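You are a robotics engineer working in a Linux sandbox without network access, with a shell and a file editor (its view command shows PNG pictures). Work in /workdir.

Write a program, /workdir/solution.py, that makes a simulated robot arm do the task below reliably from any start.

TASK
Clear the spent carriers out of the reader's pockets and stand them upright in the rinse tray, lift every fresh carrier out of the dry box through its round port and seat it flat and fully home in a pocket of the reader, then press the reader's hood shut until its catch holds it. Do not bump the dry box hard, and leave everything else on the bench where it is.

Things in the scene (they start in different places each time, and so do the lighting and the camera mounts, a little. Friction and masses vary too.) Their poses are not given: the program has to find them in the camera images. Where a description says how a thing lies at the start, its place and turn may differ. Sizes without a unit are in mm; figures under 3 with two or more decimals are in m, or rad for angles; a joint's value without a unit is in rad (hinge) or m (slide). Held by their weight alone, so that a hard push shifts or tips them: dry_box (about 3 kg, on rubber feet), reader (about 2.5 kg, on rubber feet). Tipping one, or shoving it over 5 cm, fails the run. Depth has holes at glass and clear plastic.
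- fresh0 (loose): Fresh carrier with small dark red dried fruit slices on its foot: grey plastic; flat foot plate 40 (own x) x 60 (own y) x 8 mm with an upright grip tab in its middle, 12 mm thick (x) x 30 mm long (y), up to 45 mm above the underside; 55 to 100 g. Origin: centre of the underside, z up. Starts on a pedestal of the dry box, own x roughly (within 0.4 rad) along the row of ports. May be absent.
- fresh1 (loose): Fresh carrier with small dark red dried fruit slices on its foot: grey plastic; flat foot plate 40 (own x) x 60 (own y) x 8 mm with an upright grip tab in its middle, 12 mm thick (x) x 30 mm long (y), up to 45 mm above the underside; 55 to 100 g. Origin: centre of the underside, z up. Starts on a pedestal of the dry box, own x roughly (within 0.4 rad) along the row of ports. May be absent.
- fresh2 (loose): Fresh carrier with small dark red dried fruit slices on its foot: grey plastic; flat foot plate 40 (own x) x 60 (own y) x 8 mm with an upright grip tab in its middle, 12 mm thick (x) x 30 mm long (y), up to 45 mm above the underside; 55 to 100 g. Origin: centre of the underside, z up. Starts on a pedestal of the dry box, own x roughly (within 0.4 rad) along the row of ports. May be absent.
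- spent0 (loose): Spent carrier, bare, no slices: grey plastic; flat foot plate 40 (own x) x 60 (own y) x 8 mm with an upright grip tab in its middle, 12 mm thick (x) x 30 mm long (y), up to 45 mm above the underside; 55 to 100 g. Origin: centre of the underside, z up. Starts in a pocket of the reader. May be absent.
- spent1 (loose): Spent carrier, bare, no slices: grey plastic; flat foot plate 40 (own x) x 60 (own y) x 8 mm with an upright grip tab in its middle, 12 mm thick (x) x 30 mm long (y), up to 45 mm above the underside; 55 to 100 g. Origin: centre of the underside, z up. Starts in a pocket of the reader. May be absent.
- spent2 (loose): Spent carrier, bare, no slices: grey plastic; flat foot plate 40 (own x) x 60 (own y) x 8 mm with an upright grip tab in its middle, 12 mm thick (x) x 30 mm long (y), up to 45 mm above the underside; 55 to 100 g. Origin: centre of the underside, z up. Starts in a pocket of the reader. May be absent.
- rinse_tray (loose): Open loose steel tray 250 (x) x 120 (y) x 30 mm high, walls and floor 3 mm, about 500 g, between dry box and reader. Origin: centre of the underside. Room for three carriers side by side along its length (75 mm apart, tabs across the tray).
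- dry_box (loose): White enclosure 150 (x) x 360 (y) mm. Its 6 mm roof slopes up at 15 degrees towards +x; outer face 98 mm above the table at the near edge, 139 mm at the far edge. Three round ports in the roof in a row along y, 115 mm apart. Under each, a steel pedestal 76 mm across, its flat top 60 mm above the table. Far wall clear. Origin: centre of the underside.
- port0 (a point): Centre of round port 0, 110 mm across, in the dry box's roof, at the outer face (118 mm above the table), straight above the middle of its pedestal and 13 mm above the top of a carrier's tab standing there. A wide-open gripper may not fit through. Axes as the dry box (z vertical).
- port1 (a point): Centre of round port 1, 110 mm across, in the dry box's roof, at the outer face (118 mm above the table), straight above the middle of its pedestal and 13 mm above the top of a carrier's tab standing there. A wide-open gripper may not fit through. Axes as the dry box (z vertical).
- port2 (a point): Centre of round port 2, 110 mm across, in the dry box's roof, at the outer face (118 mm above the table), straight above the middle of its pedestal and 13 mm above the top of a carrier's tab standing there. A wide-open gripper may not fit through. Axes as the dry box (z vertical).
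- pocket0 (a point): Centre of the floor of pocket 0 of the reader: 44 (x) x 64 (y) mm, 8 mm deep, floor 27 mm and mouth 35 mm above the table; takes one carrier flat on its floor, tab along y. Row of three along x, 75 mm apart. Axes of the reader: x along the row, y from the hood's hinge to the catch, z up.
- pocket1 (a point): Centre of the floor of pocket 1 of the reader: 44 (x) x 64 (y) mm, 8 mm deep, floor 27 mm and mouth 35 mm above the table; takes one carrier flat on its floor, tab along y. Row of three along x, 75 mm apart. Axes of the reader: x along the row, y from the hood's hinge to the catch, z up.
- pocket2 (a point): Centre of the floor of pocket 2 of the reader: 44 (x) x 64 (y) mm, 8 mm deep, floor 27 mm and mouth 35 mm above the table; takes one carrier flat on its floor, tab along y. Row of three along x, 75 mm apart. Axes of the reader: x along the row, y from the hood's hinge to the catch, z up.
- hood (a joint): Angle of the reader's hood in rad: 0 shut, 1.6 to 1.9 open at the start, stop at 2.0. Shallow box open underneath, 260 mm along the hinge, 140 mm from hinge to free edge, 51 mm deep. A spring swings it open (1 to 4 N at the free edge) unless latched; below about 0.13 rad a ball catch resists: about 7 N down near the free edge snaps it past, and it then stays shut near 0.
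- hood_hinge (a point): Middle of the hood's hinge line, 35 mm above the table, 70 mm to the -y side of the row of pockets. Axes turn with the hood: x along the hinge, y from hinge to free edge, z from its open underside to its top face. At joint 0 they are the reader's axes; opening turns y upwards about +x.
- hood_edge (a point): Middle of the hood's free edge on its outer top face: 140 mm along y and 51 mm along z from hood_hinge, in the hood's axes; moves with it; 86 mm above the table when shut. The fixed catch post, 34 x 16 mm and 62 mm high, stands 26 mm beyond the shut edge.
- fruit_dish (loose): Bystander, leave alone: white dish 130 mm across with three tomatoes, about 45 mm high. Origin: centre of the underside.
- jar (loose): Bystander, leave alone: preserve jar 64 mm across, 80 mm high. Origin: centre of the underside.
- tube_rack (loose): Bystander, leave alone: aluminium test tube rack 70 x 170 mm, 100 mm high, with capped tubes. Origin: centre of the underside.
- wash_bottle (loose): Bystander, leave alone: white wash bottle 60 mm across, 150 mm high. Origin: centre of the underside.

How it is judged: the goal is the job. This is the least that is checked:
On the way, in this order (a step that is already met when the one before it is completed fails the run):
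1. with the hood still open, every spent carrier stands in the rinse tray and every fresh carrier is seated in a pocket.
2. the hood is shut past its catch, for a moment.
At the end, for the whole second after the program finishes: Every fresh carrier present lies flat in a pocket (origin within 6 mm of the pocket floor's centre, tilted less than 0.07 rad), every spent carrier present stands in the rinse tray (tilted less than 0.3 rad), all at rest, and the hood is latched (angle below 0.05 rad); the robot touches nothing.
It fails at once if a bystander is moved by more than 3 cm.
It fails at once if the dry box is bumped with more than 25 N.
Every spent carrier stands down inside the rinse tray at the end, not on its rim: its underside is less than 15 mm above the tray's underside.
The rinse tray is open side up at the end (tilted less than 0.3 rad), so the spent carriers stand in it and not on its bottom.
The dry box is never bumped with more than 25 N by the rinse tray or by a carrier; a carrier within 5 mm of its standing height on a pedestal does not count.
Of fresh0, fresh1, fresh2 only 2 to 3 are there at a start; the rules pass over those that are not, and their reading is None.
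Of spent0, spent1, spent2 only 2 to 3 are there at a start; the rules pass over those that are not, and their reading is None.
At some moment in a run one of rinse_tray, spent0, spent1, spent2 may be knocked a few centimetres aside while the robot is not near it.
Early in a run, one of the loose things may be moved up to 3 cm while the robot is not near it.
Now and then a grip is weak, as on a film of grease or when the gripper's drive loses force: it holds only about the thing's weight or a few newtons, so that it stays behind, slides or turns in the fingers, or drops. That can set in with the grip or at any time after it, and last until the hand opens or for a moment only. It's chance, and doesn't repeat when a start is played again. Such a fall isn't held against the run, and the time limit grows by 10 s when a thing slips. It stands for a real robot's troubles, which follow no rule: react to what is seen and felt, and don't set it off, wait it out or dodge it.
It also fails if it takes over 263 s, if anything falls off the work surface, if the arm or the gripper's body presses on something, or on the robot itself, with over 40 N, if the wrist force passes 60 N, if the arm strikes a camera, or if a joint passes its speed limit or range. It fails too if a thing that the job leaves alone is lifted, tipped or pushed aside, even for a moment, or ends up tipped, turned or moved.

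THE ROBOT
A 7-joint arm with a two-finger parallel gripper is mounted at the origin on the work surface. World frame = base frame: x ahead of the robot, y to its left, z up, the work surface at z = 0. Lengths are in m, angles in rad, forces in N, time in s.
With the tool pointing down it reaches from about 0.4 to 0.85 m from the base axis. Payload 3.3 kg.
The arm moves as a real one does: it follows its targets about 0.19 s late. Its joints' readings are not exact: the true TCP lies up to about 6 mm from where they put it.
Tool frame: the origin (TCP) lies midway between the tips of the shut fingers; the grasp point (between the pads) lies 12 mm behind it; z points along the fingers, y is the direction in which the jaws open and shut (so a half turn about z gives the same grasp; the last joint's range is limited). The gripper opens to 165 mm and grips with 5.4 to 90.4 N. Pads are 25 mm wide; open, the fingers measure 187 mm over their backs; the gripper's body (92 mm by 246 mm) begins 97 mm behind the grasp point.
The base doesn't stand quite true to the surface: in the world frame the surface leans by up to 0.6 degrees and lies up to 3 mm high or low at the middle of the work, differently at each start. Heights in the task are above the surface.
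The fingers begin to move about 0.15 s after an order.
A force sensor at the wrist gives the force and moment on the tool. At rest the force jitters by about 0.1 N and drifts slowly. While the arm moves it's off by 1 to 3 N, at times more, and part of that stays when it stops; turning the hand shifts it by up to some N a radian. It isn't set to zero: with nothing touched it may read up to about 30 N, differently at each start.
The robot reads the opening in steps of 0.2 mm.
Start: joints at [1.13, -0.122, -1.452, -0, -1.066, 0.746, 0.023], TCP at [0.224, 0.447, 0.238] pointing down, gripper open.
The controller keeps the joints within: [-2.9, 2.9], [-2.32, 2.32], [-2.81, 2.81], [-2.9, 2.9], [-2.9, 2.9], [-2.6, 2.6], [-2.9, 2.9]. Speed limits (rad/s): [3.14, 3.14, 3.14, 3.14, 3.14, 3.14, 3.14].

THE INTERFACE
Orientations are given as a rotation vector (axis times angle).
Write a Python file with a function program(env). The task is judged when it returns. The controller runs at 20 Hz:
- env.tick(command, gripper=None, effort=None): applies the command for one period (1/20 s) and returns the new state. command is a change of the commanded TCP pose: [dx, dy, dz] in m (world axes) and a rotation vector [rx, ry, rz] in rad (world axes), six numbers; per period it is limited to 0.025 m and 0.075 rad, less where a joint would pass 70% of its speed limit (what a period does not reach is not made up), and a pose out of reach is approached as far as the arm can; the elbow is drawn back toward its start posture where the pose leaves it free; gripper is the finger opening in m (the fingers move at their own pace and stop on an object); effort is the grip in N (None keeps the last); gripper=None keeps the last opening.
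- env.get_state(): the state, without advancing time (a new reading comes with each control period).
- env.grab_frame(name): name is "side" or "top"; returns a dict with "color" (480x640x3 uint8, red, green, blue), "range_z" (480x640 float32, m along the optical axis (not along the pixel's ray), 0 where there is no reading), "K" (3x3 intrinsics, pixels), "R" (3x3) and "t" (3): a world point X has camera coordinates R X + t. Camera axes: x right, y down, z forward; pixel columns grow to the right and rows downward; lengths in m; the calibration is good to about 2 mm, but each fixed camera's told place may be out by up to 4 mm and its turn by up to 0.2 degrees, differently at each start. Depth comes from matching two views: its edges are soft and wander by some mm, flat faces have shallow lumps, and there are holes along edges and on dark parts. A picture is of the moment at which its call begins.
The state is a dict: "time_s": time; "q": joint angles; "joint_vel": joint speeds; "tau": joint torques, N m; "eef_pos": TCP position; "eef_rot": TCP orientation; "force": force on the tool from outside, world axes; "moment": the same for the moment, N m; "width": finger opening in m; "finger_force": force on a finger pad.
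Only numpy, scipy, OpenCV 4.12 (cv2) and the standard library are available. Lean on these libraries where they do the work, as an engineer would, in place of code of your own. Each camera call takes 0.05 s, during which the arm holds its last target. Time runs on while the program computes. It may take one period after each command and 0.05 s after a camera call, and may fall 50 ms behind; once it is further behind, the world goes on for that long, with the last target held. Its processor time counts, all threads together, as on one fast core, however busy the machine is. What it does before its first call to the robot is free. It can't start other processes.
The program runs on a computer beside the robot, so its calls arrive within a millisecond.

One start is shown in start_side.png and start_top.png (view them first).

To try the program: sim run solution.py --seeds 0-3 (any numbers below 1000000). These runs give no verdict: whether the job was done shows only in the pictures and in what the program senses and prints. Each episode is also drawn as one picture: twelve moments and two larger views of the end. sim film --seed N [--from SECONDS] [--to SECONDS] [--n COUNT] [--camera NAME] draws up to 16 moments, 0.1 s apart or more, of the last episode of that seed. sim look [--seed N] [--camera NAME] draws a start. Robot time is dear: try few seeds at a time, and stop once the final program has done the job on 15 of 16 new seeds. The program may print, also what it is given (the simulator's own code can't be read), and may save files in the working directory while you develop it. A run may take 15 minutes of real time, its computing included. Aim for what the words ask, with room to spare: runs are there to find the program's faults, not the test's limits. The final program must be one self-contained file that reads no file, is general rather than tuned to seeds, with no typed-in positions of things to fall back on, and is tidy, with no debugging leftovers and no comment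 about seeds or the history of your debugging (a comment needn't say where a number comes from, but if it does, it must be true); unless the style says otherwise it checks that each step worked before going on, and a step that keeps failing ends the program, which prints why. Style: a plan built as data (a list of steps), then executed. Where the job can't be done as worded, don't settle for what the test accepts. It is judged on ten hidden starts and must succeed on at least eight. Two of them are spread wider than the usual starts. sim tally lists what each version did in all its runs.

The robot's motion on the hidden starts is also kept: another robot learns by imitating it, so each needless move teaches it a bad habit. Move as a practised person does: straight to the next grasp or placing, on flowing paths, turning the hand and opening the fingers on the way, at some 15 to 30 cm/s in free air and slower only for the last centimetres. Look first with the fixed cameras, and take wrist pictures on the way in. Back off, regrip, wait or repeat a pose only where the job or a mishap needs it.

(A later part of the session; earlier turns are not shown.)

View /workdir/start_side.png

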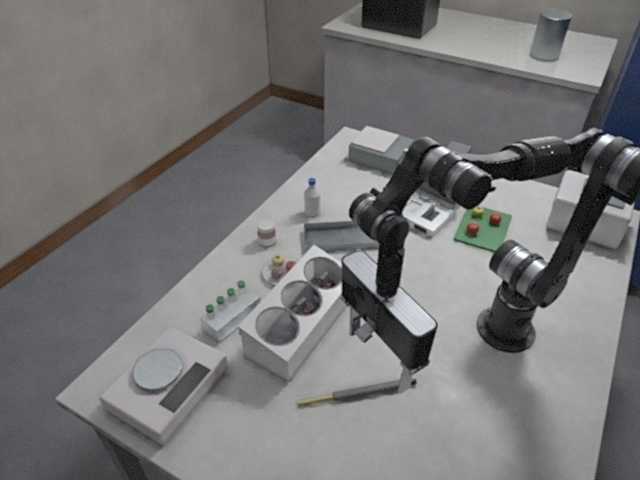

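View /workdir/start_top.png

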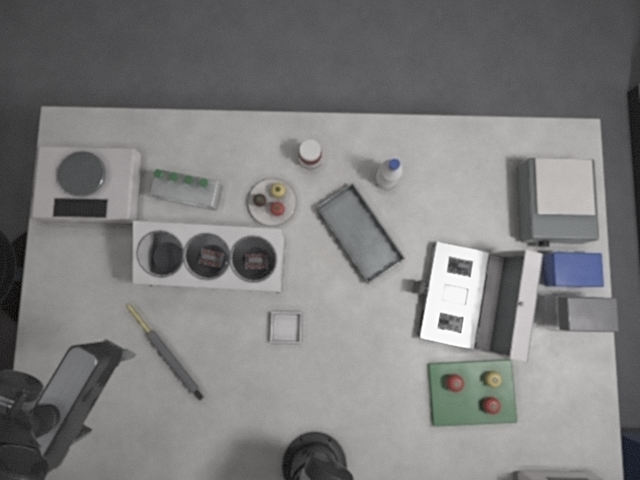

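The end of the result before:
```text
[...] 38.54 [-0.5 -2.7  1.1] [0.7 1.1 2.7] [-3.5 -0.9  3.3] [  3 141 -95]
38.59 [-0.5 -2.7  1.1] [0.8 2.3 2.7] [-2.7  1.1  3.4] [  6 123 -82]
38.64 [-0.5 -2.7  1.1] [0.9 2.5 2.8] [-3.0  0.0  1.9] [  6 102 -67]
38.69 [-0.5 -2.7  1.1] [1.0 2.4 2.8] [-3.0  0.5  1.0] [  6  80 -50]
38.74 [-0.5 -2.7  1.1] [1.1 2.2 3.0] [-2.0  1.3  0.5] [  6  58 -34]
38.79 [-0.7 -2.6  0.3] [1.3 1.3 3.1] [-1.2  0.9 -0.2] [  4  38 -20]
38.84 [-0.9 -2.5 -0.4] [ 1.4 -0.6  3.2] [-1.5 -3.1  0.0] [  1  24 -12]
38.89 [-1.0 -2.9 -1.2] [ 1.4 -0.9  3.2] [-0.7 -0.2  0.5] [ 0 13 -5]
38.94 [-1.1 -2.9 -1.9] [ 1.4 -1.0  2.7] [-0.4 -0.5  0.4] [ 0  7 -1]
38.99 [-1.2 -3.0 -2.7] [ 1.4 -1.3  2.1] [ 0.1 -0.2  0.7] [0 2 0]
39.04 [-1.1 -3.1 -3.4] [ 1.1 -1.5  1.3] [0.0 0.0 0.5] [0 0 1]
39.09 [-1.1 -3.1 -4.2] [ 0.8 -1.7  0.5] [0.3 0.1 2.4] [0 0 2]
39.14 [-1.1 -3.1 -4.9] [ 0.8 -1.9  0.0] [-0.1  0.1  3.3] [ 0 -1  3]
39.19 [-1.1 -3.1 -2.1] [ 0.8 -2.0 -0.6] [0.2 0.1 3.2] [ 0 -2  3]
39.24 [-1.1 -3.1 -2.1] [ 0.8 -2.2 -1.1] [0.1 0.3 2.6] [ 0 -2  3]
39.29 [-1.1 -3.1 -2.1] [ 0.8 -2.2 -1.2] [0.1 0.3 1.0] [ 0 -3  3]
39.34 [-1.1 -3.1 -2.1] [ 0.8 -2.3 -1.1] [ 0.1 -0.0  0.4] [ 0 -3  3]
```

```bash
cd /workdir && cat -n solution.py | sed -n 1,620p
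```

```bash
cd /workdir && cat -n solution.py | sed -n 620,1250p | cut -c1-140 | head -c 29500
```

```text
     1	"""Swap the reader's spent carriers for fresh ones from the dry box, then latch the hood.
     2	
     3	Everything is worked out in the bench frame: the world frame laid onto the measured table top.
     4	A pose is [x, y, z, yaw, pitch, roll]. The hand's pose has its origin at the TCP, x along the
     5	jaws' travel and z up the fingers, so a hand and the carrier it holds share their angles.
     6	"""
     7	from collections import Counter, deque, namedtuple
     8	from dataclasses import dataclass
     9	from itertools import combinations, product
    10	
    11	import cv2
    12	import numpy as np
    13	from scipy import ndimage
    14	from scipy.interpolate import BPoly, interp1d
    15	from scipy.optimize import least_squares
    16	from scipy.spatial.transform import Rotation
    17	
    18	cv2.setNumThreads(1)
    19	
    20	# Things
    21	FOOT = np.array([0.020, 0.030])         # half sizes
    22	TAB = np.array([0.006, 0.015])
    23	POCKET = np.array([0.022, 0.032])
    24	DECK = np.array([0.130, 0.070])
    25	TRAY = np.array([0.122, 0.057])         # inside
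    26	BOX = np.array([0.075, 0.180])
    27	FOOT_TOP, TAB_TOP = 0.008, 0.045
    28	POCKET_XS, POCKET_FLOOR, DECK_TOP = (-0.075, 0.0, 0.075), 0.027, 0.035
    29	PORT_YS, PORT_RADIUS = (-0.115, 0.0, 0.115), 0.055
    30	PEDESTAL_RADIUS, PEDESTAL_TOP = 0.038, 0.060
    31	ROOF_TOP, ROOF_SLOPE = 0.118, np.radians(15)
    32	TRAY_FLOOR, TRAY_RIM = 0.003, 0.030
    33	POST_CENTRE, POST, POST_TOP = np.array([0, 0.090, 0]), np.array([0.017, 0.020]), 0.062
    34	HINGE = np.array([-0.070, 0.035])       # y, z in the reader's frame
    35	HOOD_LENGTH, HOOD_DEPTH = 0.140, 0.051
    36	TALLEST = 0.20                          # anything seen above this is the robot
    37	FALLEN = 0.85                           # a carrier tilted further than this has fallen over
    38	LYING = 1.94                            # its tilt when it rests on an edge of its foot and its tab
    39	
    40	# Robot
    41	DT, LAG = 0.05, 0.19
    42	TOOL = Rotation.from_euler("ZX", [-np.pi / 2, np.pi])   # tool axes in the hand's frame
    43	BODY_CENTRE, BODY = np.array([0, 0.016, 0]), np.array([0.123, 0.046])
    44	BODY_BOTTOM, BODY_TOP, WRIST = 0.105, 0.229, 0.5        # above the fingertips
    45	PAD_HALF, FINGER = 0.0125, 0.011
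    46	MAX_YAW = 1.27                          # beyond the arm's bearing; set by the last joint's range
    47	
    48	# Handling
    49	GRIP_HEIGHT = 0.021                     # TCP above the underside of a held carrier
    50	OPENING, EMPTY = 0.034, 0.005           # finger openings: to pass over a tab; with nothing held
    51	SOFT_GRIP, FIRM_GRIP = 8.0, 55.0
    52	FAST, NEAR, SLIDE, CREEP, ACCEL = 0.27, 0.07, 0.02, 0.015, 0.8
    53	PATH_SCALE = np.array([1, 1, 1, 0.25, 0.45, 0.45])      # path length per m and per rad
    54	TIPPED = np.array([0, 0, 0, 0, 0.16, -0.12])            # makes the foot's (+x, +y) corner its lowest
    55	LEAD_IN = np.array([0.009, 0.012])      # that corner enters this far from the pocket's walls
    56	SWING = 0.72                            # the hand's lean, each way, when it stands a carrier up
    57	CANTS = (0, -0.25, 0.25)                # leans along the jaws that lift one end of the hand's body
    58	
    59	# Height map
    60	CELL, MAP_ORIGIN, MAP_SHAPE = 0.005, np.array([0.05, -0.80]), (190, 320)
    61	
    62	MAX_ATTEMPTS = 6
    63	
    64	
    65	class Mishap(Exception):
    66	    """A step did not have the effect it should have."""
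    67	
    68	
    69	class Slip(Mishap):
    70	    """The grip on a carrier has gone weak."""
    71	
    72	
    73	# ---------------------------------------------------------------- geometry
    74	
    75	def pose_of(x=0.0, y=0.0, z=0.0, yaw=0.0, pitch=0.0, roll=0.0):
    76	    return np.array([x, y, z, yaw, pitch, roll], float)
    77	
    78	
    79	def rotation(pose):
    80	    return Rotation.from_euler("ZYX", pose[3:])
    81	
    82	
    83	def to_bench(pose, points):
    84	    return np.asarray(points) @ rotation(pose).as_matrix().T + pose[:3]
    85	
    86	
    87	def to_local(pose, points):
    88	    return (np.asarray(points) - pose[:3]) @ rotation(pose).as_matrix()
    89	
    90	
    91	def shifted(pose, x=0.0, y=0.0, z=0.0):
    92	    """The pose moved along its own axes."""
    93	    return np.r_[to_bench(pose, [x, y, z]), pose[3:]]
    94	
    95	
    96	def compose(pose, point, turn):
    97	    """The bench pose of something whose place and rotation are given in the frame of `pose`."""
    98	    return np.r_[to_bench(pose, point), (rotation(pose) * turn).as_euler("ZYX")]
    99	
   100	
   101	def tilt_of(pose):
   102	    return np.arccos(np.cos(pose[4]) * np.cos(pose[5]))
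   103	
   104	
   105	def rect_distance(points, half):
   106	    """Signed distance in the xy plane to a centred rectangle; negative inside."""
   107	    d = np.abs(points[..., :2]) - half
   108	    return np.linalg.norm(np.maximum(d, 0), axis=-1) + np.minimum(d.max(-1), 0)
   109	
   110	
   111	def rect_sides(half, z, grow, n=9):
   112	    """Points, 4 x n x 3, along the sides of a level rectangle, moved outwards by `grow`."""
   113	    t, one = np.linspace(-0.8, 0.8, n), np.ones(n)
   114	    return np.array([np.c_[s * (half[0] + grow) * one, t * half[1], z * one] for s in (-1, 1)]
   115	                    + [np.c_[t * half[0], s * (half[1] + grow) * one, z * one] for s in (-1, 1)])
   116	
   117	
   118	def block(half, bottom, top, counts=(2, 2, 2)):
   119	    """A grid of points that fills an upright block; by default its corners."""
   120	    axes = map(np.linspace, (*-np.array(half), bottom), (*half, top), counts)
   121	    return np.array(list(product(*axes)))
   122	
   123	
   124	CARRIER_POINTS = np.vstack([block(FOOT, 0, FOOT_TOP, (5, 7, 2)), block(TAB, 0.017, TAB_TOP, (2, 4, 4))])
   125	FOOT_CORNERS = block(FOOT, 0, 0, (2, 2, 1))
   126	BODY_POINTS = block(BODY + 0.008, BODY_BOTTOM, BODY_TOP, (15, 6, 4)) + BODY_CENTRE
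   127	FINGER_POINTS = block([FINGER / 2 + 0.004, PAD_HALF + 0.003], 0, 0.06, (7, 9, 4))
   128	
   129	
   130	def carrier_distance(points):
   131	    """Signed distance of points in a carrier's frame to its surface."""
   132	    parts = []
   133	    for half, top in ((FOOT, FOOT_TOP), (TAB, TAB_TOP)):
   134	        d = np.abs(points - [0, 0, top / 2]) - [*half, top / 2]
   135	        parts.append(np.linalg.norm(np.maximum(d, 0), axis=-1) + np.minimum(d.max(-1), 0))
   136	    return np.minimum(*parts)
   137	
   138	
   139	def within_wrist_range(pose):
   140	    """The pose or its half turn about its own z, whichever the last joint can reach."""
   141	    wrist = to_bench(pose, [0, 0, WRIST])
   142	    turns = np.ceil((pose[3] - np.arctan2(wrist[1], wrist[0]) - MAX_YAW + tilt_of(pose) / 2) / np.pi)
   143	    return np.r_[pose[:3], pose[3] - turns * np.pi, pose[4:] * (-1) ** turns]
   144	
   145	
   146	def in_reach(hand):
   147	    radii = np.linalg.norm(to_bench(hand, [[0, 0, 0], [0, 0, WRIST]])[:, :2], axis=1)
   148	    return 0.26 < radii.min() and radii.max() < 0.84
   149	
   150	
   151	def ease(u):
   152	    u = np.clip(u, 0, 1)
   153	    return u * u * (3 - 2 * u)
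   154	
   155	
   156	def disc(radius):
   157	    return cv2.getStructuringElement(cv2.MORPH_ELLIPSE, (2 * radius + 1,) * 2)
   158	
   159	
   160	def cells_of(points):
   161	    """Height map indices of bench points; those off the map go to its border."""
   162	    ij = np.rint((points[..., :2] - MAP_ORIGIN) / CELL).astype(int)
   163	    return ij[..., 0].clip(0, MAP_SHAPE[0] - 1), ij[..., 1].clip(0, MAP_SHAPE[1] - 1)
   164	
   165	
   166	def points_of(mask):
   167	    """Bench points, at table level, of the marked cells of a height map."""
   168	    return np.pad(np.argwhere(mask) * CELL + MAP_ORIGIN, ((0, 0), (0, 1)))
   169	
   170	
   171	# ---------------------------------------------------------------- seeing
   172	
   173	class Camera:
   174	    """A fixed camera, referred to the table top as this camera sees it."""
   175	
   176	    def __init__(self, env, name):
   177	        self.env, self.name = env, name
   178	        frame = env.grab_frame(name)
   179	        self.K, R, t = frame["K"], frame["R"], frame["t"]
   180	        v, u = np.indices(frame["range_z"].shape)
   181	        rays = np.dstack([u, v, np.ones_like(u)]) @ np.linalg.inv(self.K).T
   182	        p = ((rays * frame["range_z"][..., None])[::4, ::4].reshape(-1, 3) - t) @ R
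   183	        p = p[(np.abs(p[:, 2]) < 0.025) & (p[:, 0] > 0.15) & (np.hypot(p[:, 0], p[:, 1]) < 0.9)]
   184	        A, keep = np.c_[p[:, :2], np.ones(len(p))], np.ones(len(p), bool)
   185	        for tolerance in (0.008, 0.004, 0.003, 0.003):
   186	            self.plane = np.linalg.lstsq(A[keep], p[keep, 2], rcond=None)[0]
   187	            keep = np.abs(A @ self.plane - p[:, 2]) < tolerance
   188	        self.R, self.t = R @ lean_of(self.plane).as_matrix(), t + R[:, 2] * self.plane[2]
   189	        self.rays = (rays @ self.R).astype(np.float32)
   190	        self.eye = (-self.t @ self.R).astype(np.float32)
   191	
   192	    def project(self, points):
   193	        p = (points @ self.R.T + self.t) @ self.K.T
   194	        return p[..., :2] / p[..., 2:]
   195	
   196	
   197	def lean_of(plane):
   198	    """The small rotation that lays the xy plane onto z = plane . (x, y, 1)."""
   199	    return Rotation.from_rotvec([plane[1], -plane[0], 0])
   200	
   201	
   202	class View:
   203	    """One look: colour, a bench point for each pixel, and a height map without the robot."""
   204	
   205	    def __init__(self, camera, hand, frames=1):
   206	        self.camera = camera
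   207	        shots = [camera.env.grab_frame(camera.name) for _ in range(frames)]
   208	        self.colour = sum(s["color"].astype(np.float32) for s in shots) / frames
   209	        readings = sum((s["range_z"] > 0).astype(np.float32) for s in shots)
   210	        depth = sum(s["range_z"] for s in shots) / np.maximum(readings, 1)
   211	        depth = np.where(depth > 0, depth, cv2.dilate(depth, disc(1)))
   212	        self.points = camera.rays * depth[..., None] + camera.eye
   213	        self.height = np.where(depth > 0, self.points[..., 2], 0)
   214	        robot = (self.height > TALLEST).astype(np.uint8)
   215	        for part in (BODY_POINTS, block([0.035, 0.035], -0.03, BODY_BOTTOM)):
   216	            cv2.fillConvexPoly(robot, cv2.convexHull(camera.project(to_bench(hand, part)).astype(np.int32)), 1)
   217	        self.hidden = cv2.dilate(robot, disc(5)) > 0
   218	        self.cloud = self.points[(depth > 0) & ~self.hidden & (self.height > -0.02)]
   219	        self.map = np.full(MAP_SHAPE, -1, np.float32)
   220	        np.maximum.at(self.map.ravel(), np.ravel_multi_index(cells_of(self.cloud), MAP_SHAPE), self.cloud[:, 2])
   221	        self.map[self.map == -1] = np.nan
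   222	
   223	    def sample(self, image, points):
   224	        uv = self.camera.project(points)
   225	        return ndimage.map_coordinates(image, [uv[..., 1], uv[..., 0]], output=float, order=1, mode="nearest")
   226	
   227	    def share_visible(self, pose, half, z):
   228	        return 1 - self.sample(self.hidden, to_bench(pose, rect_sides(half, z, 0))).mean()
   229	
   230	
   231	def box_pattern(p):
   232	    d = rect_distance(p, BOX)
   233	    port = np.min([np.hypot(p[..., 0], p[..., 1] - y) for y in PORT_YS], axis=0) < PORT_RADIUS
   234	    return np.select([(d < 0) & ~port, d < 0.02], [1.0, -1.0])
   235	
   236	
   237	def tray_pattern(p):
   238	    d = rect_distance(p, TRAY + 0.0015)
   239	    return np.select([np.abs(d) < 0.004, (d < -0.008) & (d > -0.02)], [1.0, -0.5])
   240	
   241	
   242	def reader_pattern(p):
   243	    d = rect_distance(p, DECK)
   244	    return np.select([d < 0, (d < 0.025) & (p[..., 1] > -DECK[1])], [1.0, -1.0])
   245	
   246	
   247	def match_fixture(heights, shape, centre, reach, yaws):
   248	    """Template search around `centre`; returns the best score and pose."""
   249	    r, n = int((np.hypot(*shape.half) + 0.025) / CELL), int(reach / CELL)
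   250	    mask = ((heights > shape.band[0]) & (heights < shape.band[1])).astype(np.float32)
   251	    i, j = cells_of(centre)
   252	    window = np.pad(mask, r + n)[i:i + 2 * (r + n) + 1, j:j + 2 * (r + n) + 1]
   253	    pattern = shape.pattern(np.dstack(np.mgrid[-r:r + 1, -r:r + 1]) * CELL).astype(np.float32)
   254	    pattern /= pattern[pattern > 0].sum()
   255	    found = []
   256	    for yaw in yaws:
   257	        turned = cv2.warpAffine(pattern, cv2.getRotationMatrix2D((r, r), np.degrees(yaw), 1), pattern.shape)
   258	        _, score, _, (dj, di) = cv2.minMaxLoc(cv2.matchTemplate(window, turned, cv2.TM_CCORR))
   259	        found.append((score, pose_of(*(MAP_ORIGIN + CELL * np.array([i + di - n, j + dj - n])), yaw=yaw)))
   260	    return max(found, key=lambda f: f[0])
   261	
   262	
   263	def refine(pose, model, score, step, turn):
   264	    """Shrinking grid search in x, y and yaw for the best `score` of the model's bench points."""
   265	    grid = np.array(list(product(range(-2, 3), repeat=3)))
   266	    for shrink in (1, 0.6, 0.3, 0.12):
   267	        poses = np.tile(pose, (len(grid), 1))
   268	        poses[:, [0, 1, 3]] += grid * shrink * [step, step, turn]
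   269	        turns = Rotation.from_euler("ZYX", poses[:, 3:]).as_matrix()
   270	        points = model.reshape(-1, 3) @ turns.transpose(0, 2, 1) + poses[:, None, :3]
   271	        pose = poses[np.argmax(score(points.reshape(len(grid), *model.shape)))]
   272	    return pose
   273	
   274	
   275	def edge_contrast(view, image):
   276	    """A score for `refine`, for models shaped (bright, dark) x edges x points x 3."""
   277	    def score(points):
   278	        level = np.log(view.sample(image, points).mean(-1) + 5)
   279	        return np.tanh((level[:, 0] - level[:, 1]) / 0.5).sum(-1)
   280	    return score
   281	
   282	
   283	def refine_reader(view, pose):
   284	    """Fit the pockets' outlines, which are darker than the deck whether full or empty."""
   285	    matte = cv2.morphologyEx(view.colour[..., 1], cv2.MORPH_OPEN, np.ones((3, 3)))
   286	    model = np.array([np.concatenate([rect_sides(POCKET, DECK_TOP, grow) + [x, 0, 0] for x in POCKET_XS])
   287	                      for grow in (0.003, -0.001)])
   288	    return refine(pose, model, edge_contrast(view, matte), 0.003, 0.025)
   289	
   290	
   291	def refine_box(view, pose):
   292	    """Fit the ports' outlines, which are dark in the white roof."""
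   293	    a = np.linspace(0, 2 * np.pi, 48, endpoint=False).reshape(12, 4)
   294	    ring = np.dstack([np.cos(a) * np.cos(ROOF_SLOPE), np.sin(a), np.cos(a) * np.sin(ROOF_SLOPE)])
   295	    model = np.array([np.concatenate([ring * (PORT_RADIUS + grow) + [0, y, ROOF_TOP] for y in PORT_YS])
   296	                      for grow in (0.004, -0.003)])
   297	    return refine(pose, model, edge_contrast(view, view.colour[..., 1]), 0.003, 0.025)
< truncated lines 298-377 >
... False        # known to lie on a pocket's floor
   378	    held: bool = False
   379	    askew: bool = False         # held, but no longer in a known pose in the fingers
   380	    lost: bool = False          # somewhere near `pose`
   381	
   382	
   383	class Scene:
   384	    """What is known about the bench, brought up to date at every look."""
   385	
   386	    def __init__(self, view):
   387	        self.heights = np.nan_to_num(view.map)
   388	        self.fixtures = {}
   389	        for name, shape in FIXTURES.items():
   390	            _, pose = match_fixture(self.heights, shape, pose_of(0.5), 0.6, np.arange(-1.56, 1.57, 0.08))
   391	            score, pose = match_fixture(self.heights, shape, pose, 0.02, pose[3] + np.arange(-0.08, 0.09, 0.02))
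   392	            if score < shape.min_score:
   393	                raise Mishap(f"the {name} is not to be seen")
   394	            self.fixtures[name] = shape.refine(view, pose) if shape.refine else pose
   395	        self.hood_angle = None
   396	        self.track_hood(view)
   397	        if self.hood_angle is None:
   398	            raise Mishap("the hood does not stand open")
   399	        self.latched = False
   400	        self.in_doubt = False                   # the hand has met something that was not seen
   401	
   402	        self.clutter = self.heights * (cv2.blur(self.heights, (3, 3)) > 0.0055)     # all that is to be left alone
   403	        for name, shape in FIXTURES.items():
   404	            outline = np.c_[cells_of(to_bench(self.fixtures[name], block(shape.half + 0.02, 0, 0)))[::-1]]
   405	            cv2.fillConvexPoly(self.clutter, cv2.convexHull(outline.astype(np.int32)), 0)
   406	
   407	        tabs = find_tabs(view)
   408	        self.carriers = [Carrier(f"spent carrier from pocket {i}", False, pocket, seated=True)
   409	                         for i, pocket in enumerate(self.pockets()) if any_tab_at(tabs, pocket)]
   410	        self.unclaimed_ports = set(range(len(PORT_YS)))     # a carrier hidden so far may yet show up in these
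   411	        self.add_fresh_carriers(tabs)
   412	        self.track_carriers(view, tabs)
   413	
   414	    @property
   415	    def tray(self):
   416	        return self.fixtures["tray"]
   417	
   418	    @property
   419	    def reader(self):
   420	        return self.fixtures["reader"]
   421	
   422	    @property
   423	    def box(self):
   424	        return self.fixtures["dry box"]
   425	
   426	    def pockets(self):
   427	        return [shifted(self.reader, x, 0, POCKET_FLOOR) for x in POCKET_XS]
   428	
   429	    def pedestals(self):
   430	        return [shifted(self.box, 0, y, PEDESTAL_TOP) for y in PORT_YS]
   431	
   432	    def standing(self, but=None):
   433	        return [c for c in self.carriers if not (c.held or c.lost or c is but)]
   434	
   435	    def free_pockets(self):
   436	        taken = np.reshape([to_bench(c.pose, CARRIER_POINTS) for c in self.standing()], (-1, 3))
   437	        return [p for p in self.pockets() if np.all(rect_distance(to_local(p, taken), POCKET) > 0.015)]
   438	
   439	    def stands_in_tray(self, pose):
   440	        corners = to_local(self.tray, to_bench(pose, FOOT_CORNERS))
   441	        return rect_distance(corners, TRAY).max() < 0.012 and abs(pose[2] - TRAY_FLOOR) < 0.008 and tilt_of(pose) < 0.2
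   442	
   443	    def is_done(self, carrier):
   444	        if carrier.held or carrier.lost:
   445	            return False
   446	        return carrier.seated if carrier.fresh else self.stands_in_tray(carrier.pose)
   447	
   448	    # Room to move
   449	
   450	    def ground(self, points):
   451	        """Height, without the carriers, of whatever is under each point."""
   452	        p = to_local(self.tray, points)
   453	        d = rect_distance(p, TRAY)
   454	        height = np.select([d < -0.001, d < 0.005], [TRAY_FLOOR, TRAY_RIM], self.clutter[cells_of(points)])
   455	        p = to_local(self.reader, points)
   456	        pocket = np.min([rect_distance(p - [x, 0, 0], POCKET) for x in POCKET_XS], axis=0) < 0
   457	        hood = ((np.abs(p[..., 0]) < DECK[0]) & (p[..., 1] < HINGE[0])
   458	                & (p[..., 1] > hood_point(self.hood_angle, HOOD_LENGTH, HOOD_DEPTH)[0]))
   459	        height = np.select([pocket, rect_distance(p, DECK) < 0, rect_distance(p - POST_CENTRE, POST) < 0, hood],
   460	                           [POCKET_FLOOR, DECK_TOP, POST_TOP, HINGE[1] + HOOD_LENGTH], height)
   461	        p = to_local(self.box, points)
   462	        r = np.min([np.hypot(p[..., 0] / np.cos(ROOF_SLOPE), p[..., 1] - y) for y in PORT_YS], axis=0)
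   463	        return np.select([r < PEDESTAL_RADIUS, r < PORT_RADIUS, rect_distance(p, BOX) < 0],
   464	                         [PEDESTAL_TOP, 0.01, ROOF_TOP + p[..., 0] * np.tan(ROOF_SLOPE)], height)
   465	
   466	    def body_fits(self, hand):
   467	        body = to_bench(hand, BODY_POINTS)
   468	        return in_reach(hand) and np.all(body[:, 2] > self.heights[cells_of(body)] + 0.006)
   469	
   470	    def hand_fits(self, hand, opening, carrier):
   471	        """Whether the hand, in this pose, is in reach and clear of everything but the carrier."""
   472	        aside = [(opening + FINGER) / 2, 0, 0]
   473	        fingers = to_bench(hand, np.vstack([FINGER_POINTS + aside, FINGER_POINTS - aside]))
   474	        return (self.body_fits(hand) and np.all(fingers[:, 2] > self.ground(fingers) - 0.002)
   475	                and all(carrier_distance(to_local(c.pose, fingers)).min() > 0 for c in self.standing(but=carrier)))
   476	
   477	    def bare_spots(self, near, radius):
   478	        """Points on the table with nothing within `radius`, the nearest first."""
   479	        busy = (self.clutter > 0) | (self.heights > 0.012)
   480	        room = ndimage.distance_transform_edt(~busy) * CELL
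   481	        room[np.any(np.indices(MAP_SHAPE) % 4, axis=0)] = 0
   482	        spots = points_of(room > radius)
   483	        reach = np.linalg.norm(spots, axis=1)
   484	        spots = spots[(reach > 0.36) & (reach < 0.76) & (spots[:, 0] > 0.2)
   485	                      & (rect_distance(to_local(self.tray, spots), TRAY) > radius)]
   486	        return spots[np.argsort(np.linalg.norm(spots[:, :2] - near[:2], axis=1))]
   487	
   488	    def tray_spot(self, near):
   489	        """Where to stand a spent carrier so that it, those still to come and the hand all have room."""
   490	        tray, ample = within_wrist_range(self.tray), 0.025
   491	        tall, low = (points_of(self.heights > h) for h in (0.12, 0.02))
   492	        tall = tall[np.linalg.norm(tall - tray[:3], axis=1) < 0.26]
   493	        taken = np.vstack([low[rect_distance(to_local(tray, low), TRAY) < -0.012],
   494	                           *(to_bench(c.pose, CARRIER_POINTS) for c in self.standing())])
   495	        Spot = namedtuple("Spot", "room x half_width pose")
   496	
   497	        def rate(x, yaw):
   498	            pose = within_wrist_range(shifted(tray, x, 0, TRAY_FLOOR) + pose_of(yaw=yaw))
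   499	            corners = to_local(tray, to_bench(pose, FOOT_CORNERS))
   500	            room = min(rect_distance(to_local(pose, tall) - BODY_CENTRE, BODY).min(initial=ample),
   501	                       rect_distance(to_local(pose, taken), FOOT).min(initial=ample),
   502	                       -rect_distance(corners, TRAY).max())
   503	            return Spot(room - 0.01 * abs(yaw), x, np.ptp(corners[:, 0]) / 2, pose)
   504	
   505	        def merit(row):
   506	            rooms = [s.room for s in row]
   507	            rooms += [min(b.x - a.x - a.half_width - b.half_width, ample) for a, b in zip(row, row[1:])]
   508	            return min(rooms) + 0.03 * sum(rooms) - 0.001 * max(abs(s.x) for s in row)
   509	
   510	        spots = [max((rate(x, yaw) for yaw in (0, -0.35, 0.35)), key=lambda s: s.room)
   511	                 for x in np.linspace(-0.088, 0.088, 17)]
   512	        to_place = sum(not (c.fresh or c.lost or self.is_done(c)) for c in self.carriers)
   513	        row = [s for s in max(combinations(spots, to_place), key=merit) if s.room > 0.002]
   514	        if not row:
   515	            raise Mishap("there is no room in the tray")
   516	        return min((s.pose for s in row), key=lambda pose: np.linalg.norm(pose[:2] - near[:2]))
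   517	
   518	    # Keeping track
   519	
   520	    def update(self, view):
   521	        """Take in a view; yields between the parts of the work so that the arm can be kept moving."""
   522	        self.heights = np.where(np.isnan(view.map), self.heights, view.map)
   523	        for name, shape in FIXTURES.items():
   524	            if view.share_visible(self.fixtures[name], shape.half, shape.band[0]) > 0.85:
   525	                yield from self.track_fixture(view, name)
   526	                yield
   527	        self.track_hood(view)
   528	        tabs = find_tabs(view)
   529	        if view.share_visible(self.box, BOX, ROOF_TOP) > 0.99:
   530	            self.add_fresh_carriers(tabs)
   531	        self.track_carriers(view, tabs)
   532	        yield
   533	
   534	    def track_fixture(self, view, name):
   535	        """Follow a fixture that has been shifted, and the carriers in it."""
   536	        shape, old = FIXTURES[name], self.fixtures[name]
   537	        staying, _ = match_fixture(self.heights, shape, old, CELL * bool(shape.refine), [old[3]])
   538	        score, _ = match_fixture(self.heights, shape, old, 0.07, old[3] + np.array([-0.1, 0, 0.1]))
   539	        pose = old
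   540	        if score > staying + 0.08 or staying < shape.min_score:
   541	            yield
   542	            score, found = match_fixture(self.heights, shape, old, 0.10, old[3] + np.arange(-0.6, 0.61, 0.03))
   543	            if score > max(staying + 0.08, shape.min_score):
   544	                pose = found
   545	        if shape.refine and (pose is not old or view.share_visible(old, shape.half, shape.band[0]) > 0.99):
   546	            pose = shape.refine(view, pose)
   547	        if np.linalg.norm((pose - old) * [1, 1, 0, shape.half.max(), 0, 0]) < 0.0045:
   548	            return
   549	        print(f"the {name} has moved")
   550	        self.fixtures[name] = pose
   551	        for carrier in self.standing():
   552	            inside = to_local(old, carrier.pose[:3])
   553	            if rect_distance(inside, shape.half) < 0:
   554	                carrier.pose = np.r_[to_bench(pose, inside), carrier.pose[3:] + (pose - old)[3:]]
   555	
   556	    def track_hood(self, view):
   557	        """Measure the open hood's angle by its free-edge wall, which faces upwards."""
   558	        if view.share_visible(shifted(self.reader, y=-0.12), [0.03, 0.06], 0.17) < 0.99:
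   559	            return
   560	        p = to_local(self.reader, view.cloud[view.cloud[:, 2] > 0.13])
   561	        p = p[(np.abs(p[:, 0]) < 0.03) & (np.abs(p[:, 1] + 0.12) < 0.08), 1:] - HINGE
   562	        angles = np.arange(1.4, 2.1, 0.01)
   563	        along, out = p @ [np.cos(angles), np.sin(angles)], p @ [-np.sin(angles), np.cos(angles)]
   564	        votes = ((np.abs(along - HOOD_LENGTH) < 0.006) & (out > 0) & (out < HOOD_DEPTH)).sum(0)
   565	        if votes.max() > 100:
   566	            self.hood_angle = angles[votes > 0.95 * votes.max()].mean()
   567	
   568	    def add_fresh_carriers(self, tabs):
   569	        for i, pedestal in enumerate(self.pedestals()):
   570	            if i in self.unclaimed_ports and any_tab_at(tabs, pedestal):
   571	                self.carriers.append(Carrier(f"fresh carrier from port {i}", True, pedestal))
   572	                self.unclaimed_ports.remove(i)
   573	
   574	    def track_carriers(self, view, tabs):
   575	        """Pair the carriers in view with the tabs in view, nearest first; one left over is lost."""
   576	        tabs = dict(enumerate(tabs))
   577	        waiting = self.standing()
   578	        hidden = [c for c in waiting if view.share_visible(c.pose, FOOT + 0.005, TAB_TOP / 2) < 0.99]
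   579	        pairs = [(np.linalg.norm(tab[:2] - to_bench(c.pose, [0, 0, TAB_TOP])[:2]), c, i)
   580	                 for c in waiting for i, tab in tabs.items() if abs(tab[2] - c.pose[2]) < 0.012]
   581	        for distance, carrier, i in sorted(pairs, key=lambda pair: pair[0]):
   582	            if carrier in waiting and i in tabs and distance < (0.015 if carrier in hidden else 0.09):
   583	                waiting.remove(carrier)
   584	                tab = tabs.pop(i)
   585	                if carrier not in hidden:
   586	                    self.follow_tab(view, carrier, tab, moved=distance > 0.009)
   587	        for carrier in waiting:
   588	            if carrier not in hidden and tilt_of(carrier.pose) == 0:
   589	                carrier.lost = True
   590	
   591	    def follow_tab(self, view, carrier, tab, moved):
   592	        if tilt_of(carrier.pose) > 0:
   593	            return
   594	        if any(np.linalg.norm(tab[:3] - p[:3]) < PEDESTAL_RADIUS for p in self.pedestals()):
   595	            carrier.pose = refine_on_pedestal(view, pose_of(*tab[:2], PEDESTAL_TOP, tab[3]))
   596	        elif moved and self.stands_in_tray(tab):
   597	            carrier.pose = pose_of(*tab[:2], TRAY_FLOOR, tab[3])
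   598	        elif moved:
   599	            carrier.lost = True
   600	
   601	    def find(self, view, carrier):
   602	        """Look for a lost carrier among the things in view that nothing else accounts for."""
   603	        ground = self.ground(points_of(np.ones(MAP_SHAPE))).reshape(MAP_SHAPE).astype(np.float32)
   604	        steep = cv2.morphologyEx(view.height, cv2.MORPH_GRADIENT, disc(1)) > 0.018
   605	        odd = (view.height > cv2.dilate(ground, disc(2))[cells_of(view.points)] + 0.002) & ~view.hidden
   606	        odd &= (view.height > 0.005) & (np.linalg.norm(view.points[..., :2] - carrier.pose[:2], axis=2) < 0.3)
   607	        for other in self.standing():
   608	            odd[odd] = carrier_distance(to_local(other.pose, view.points[odd])) > 0.007
   609	        count, labels = cv2.connectedComponents(cv2.morphologyEx(odd.astype(np.uint8), cv2.MORPH_OPEN, disc(1)))
   610	        blobs = [view.points[(labels == label) & ~steep] for label in range(1, count)]
   611	        blobs = [b for b in blobs if 40 < len(b) < 900 and np.sum(b[:, 2] - self.ground(b) > 0.018) > 10]
   612	        blobs.sort(key=lambda b: np.linalg.norm(b.mean(0)[:2] - carrier.pose[:2]) - 0.0003 * min(len(b), 250))
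   613	        for blob in blobs[:3]:
   614	            misfit, pose = fit_carrier(view, blob, cv2.erode(ground, disc(1)))
   615	            model = to_bench(pose, CARRIER_POINTS)
   616	            supported = (model[:, 2] - self.ground(model)).min() < 0.02
   617	            if misfit < 0.004 and supported and view.share_visible(pose, FOOT, 0) > 0.99:
   618	                self.put(carrier, pose)
   619	                return
   620
```

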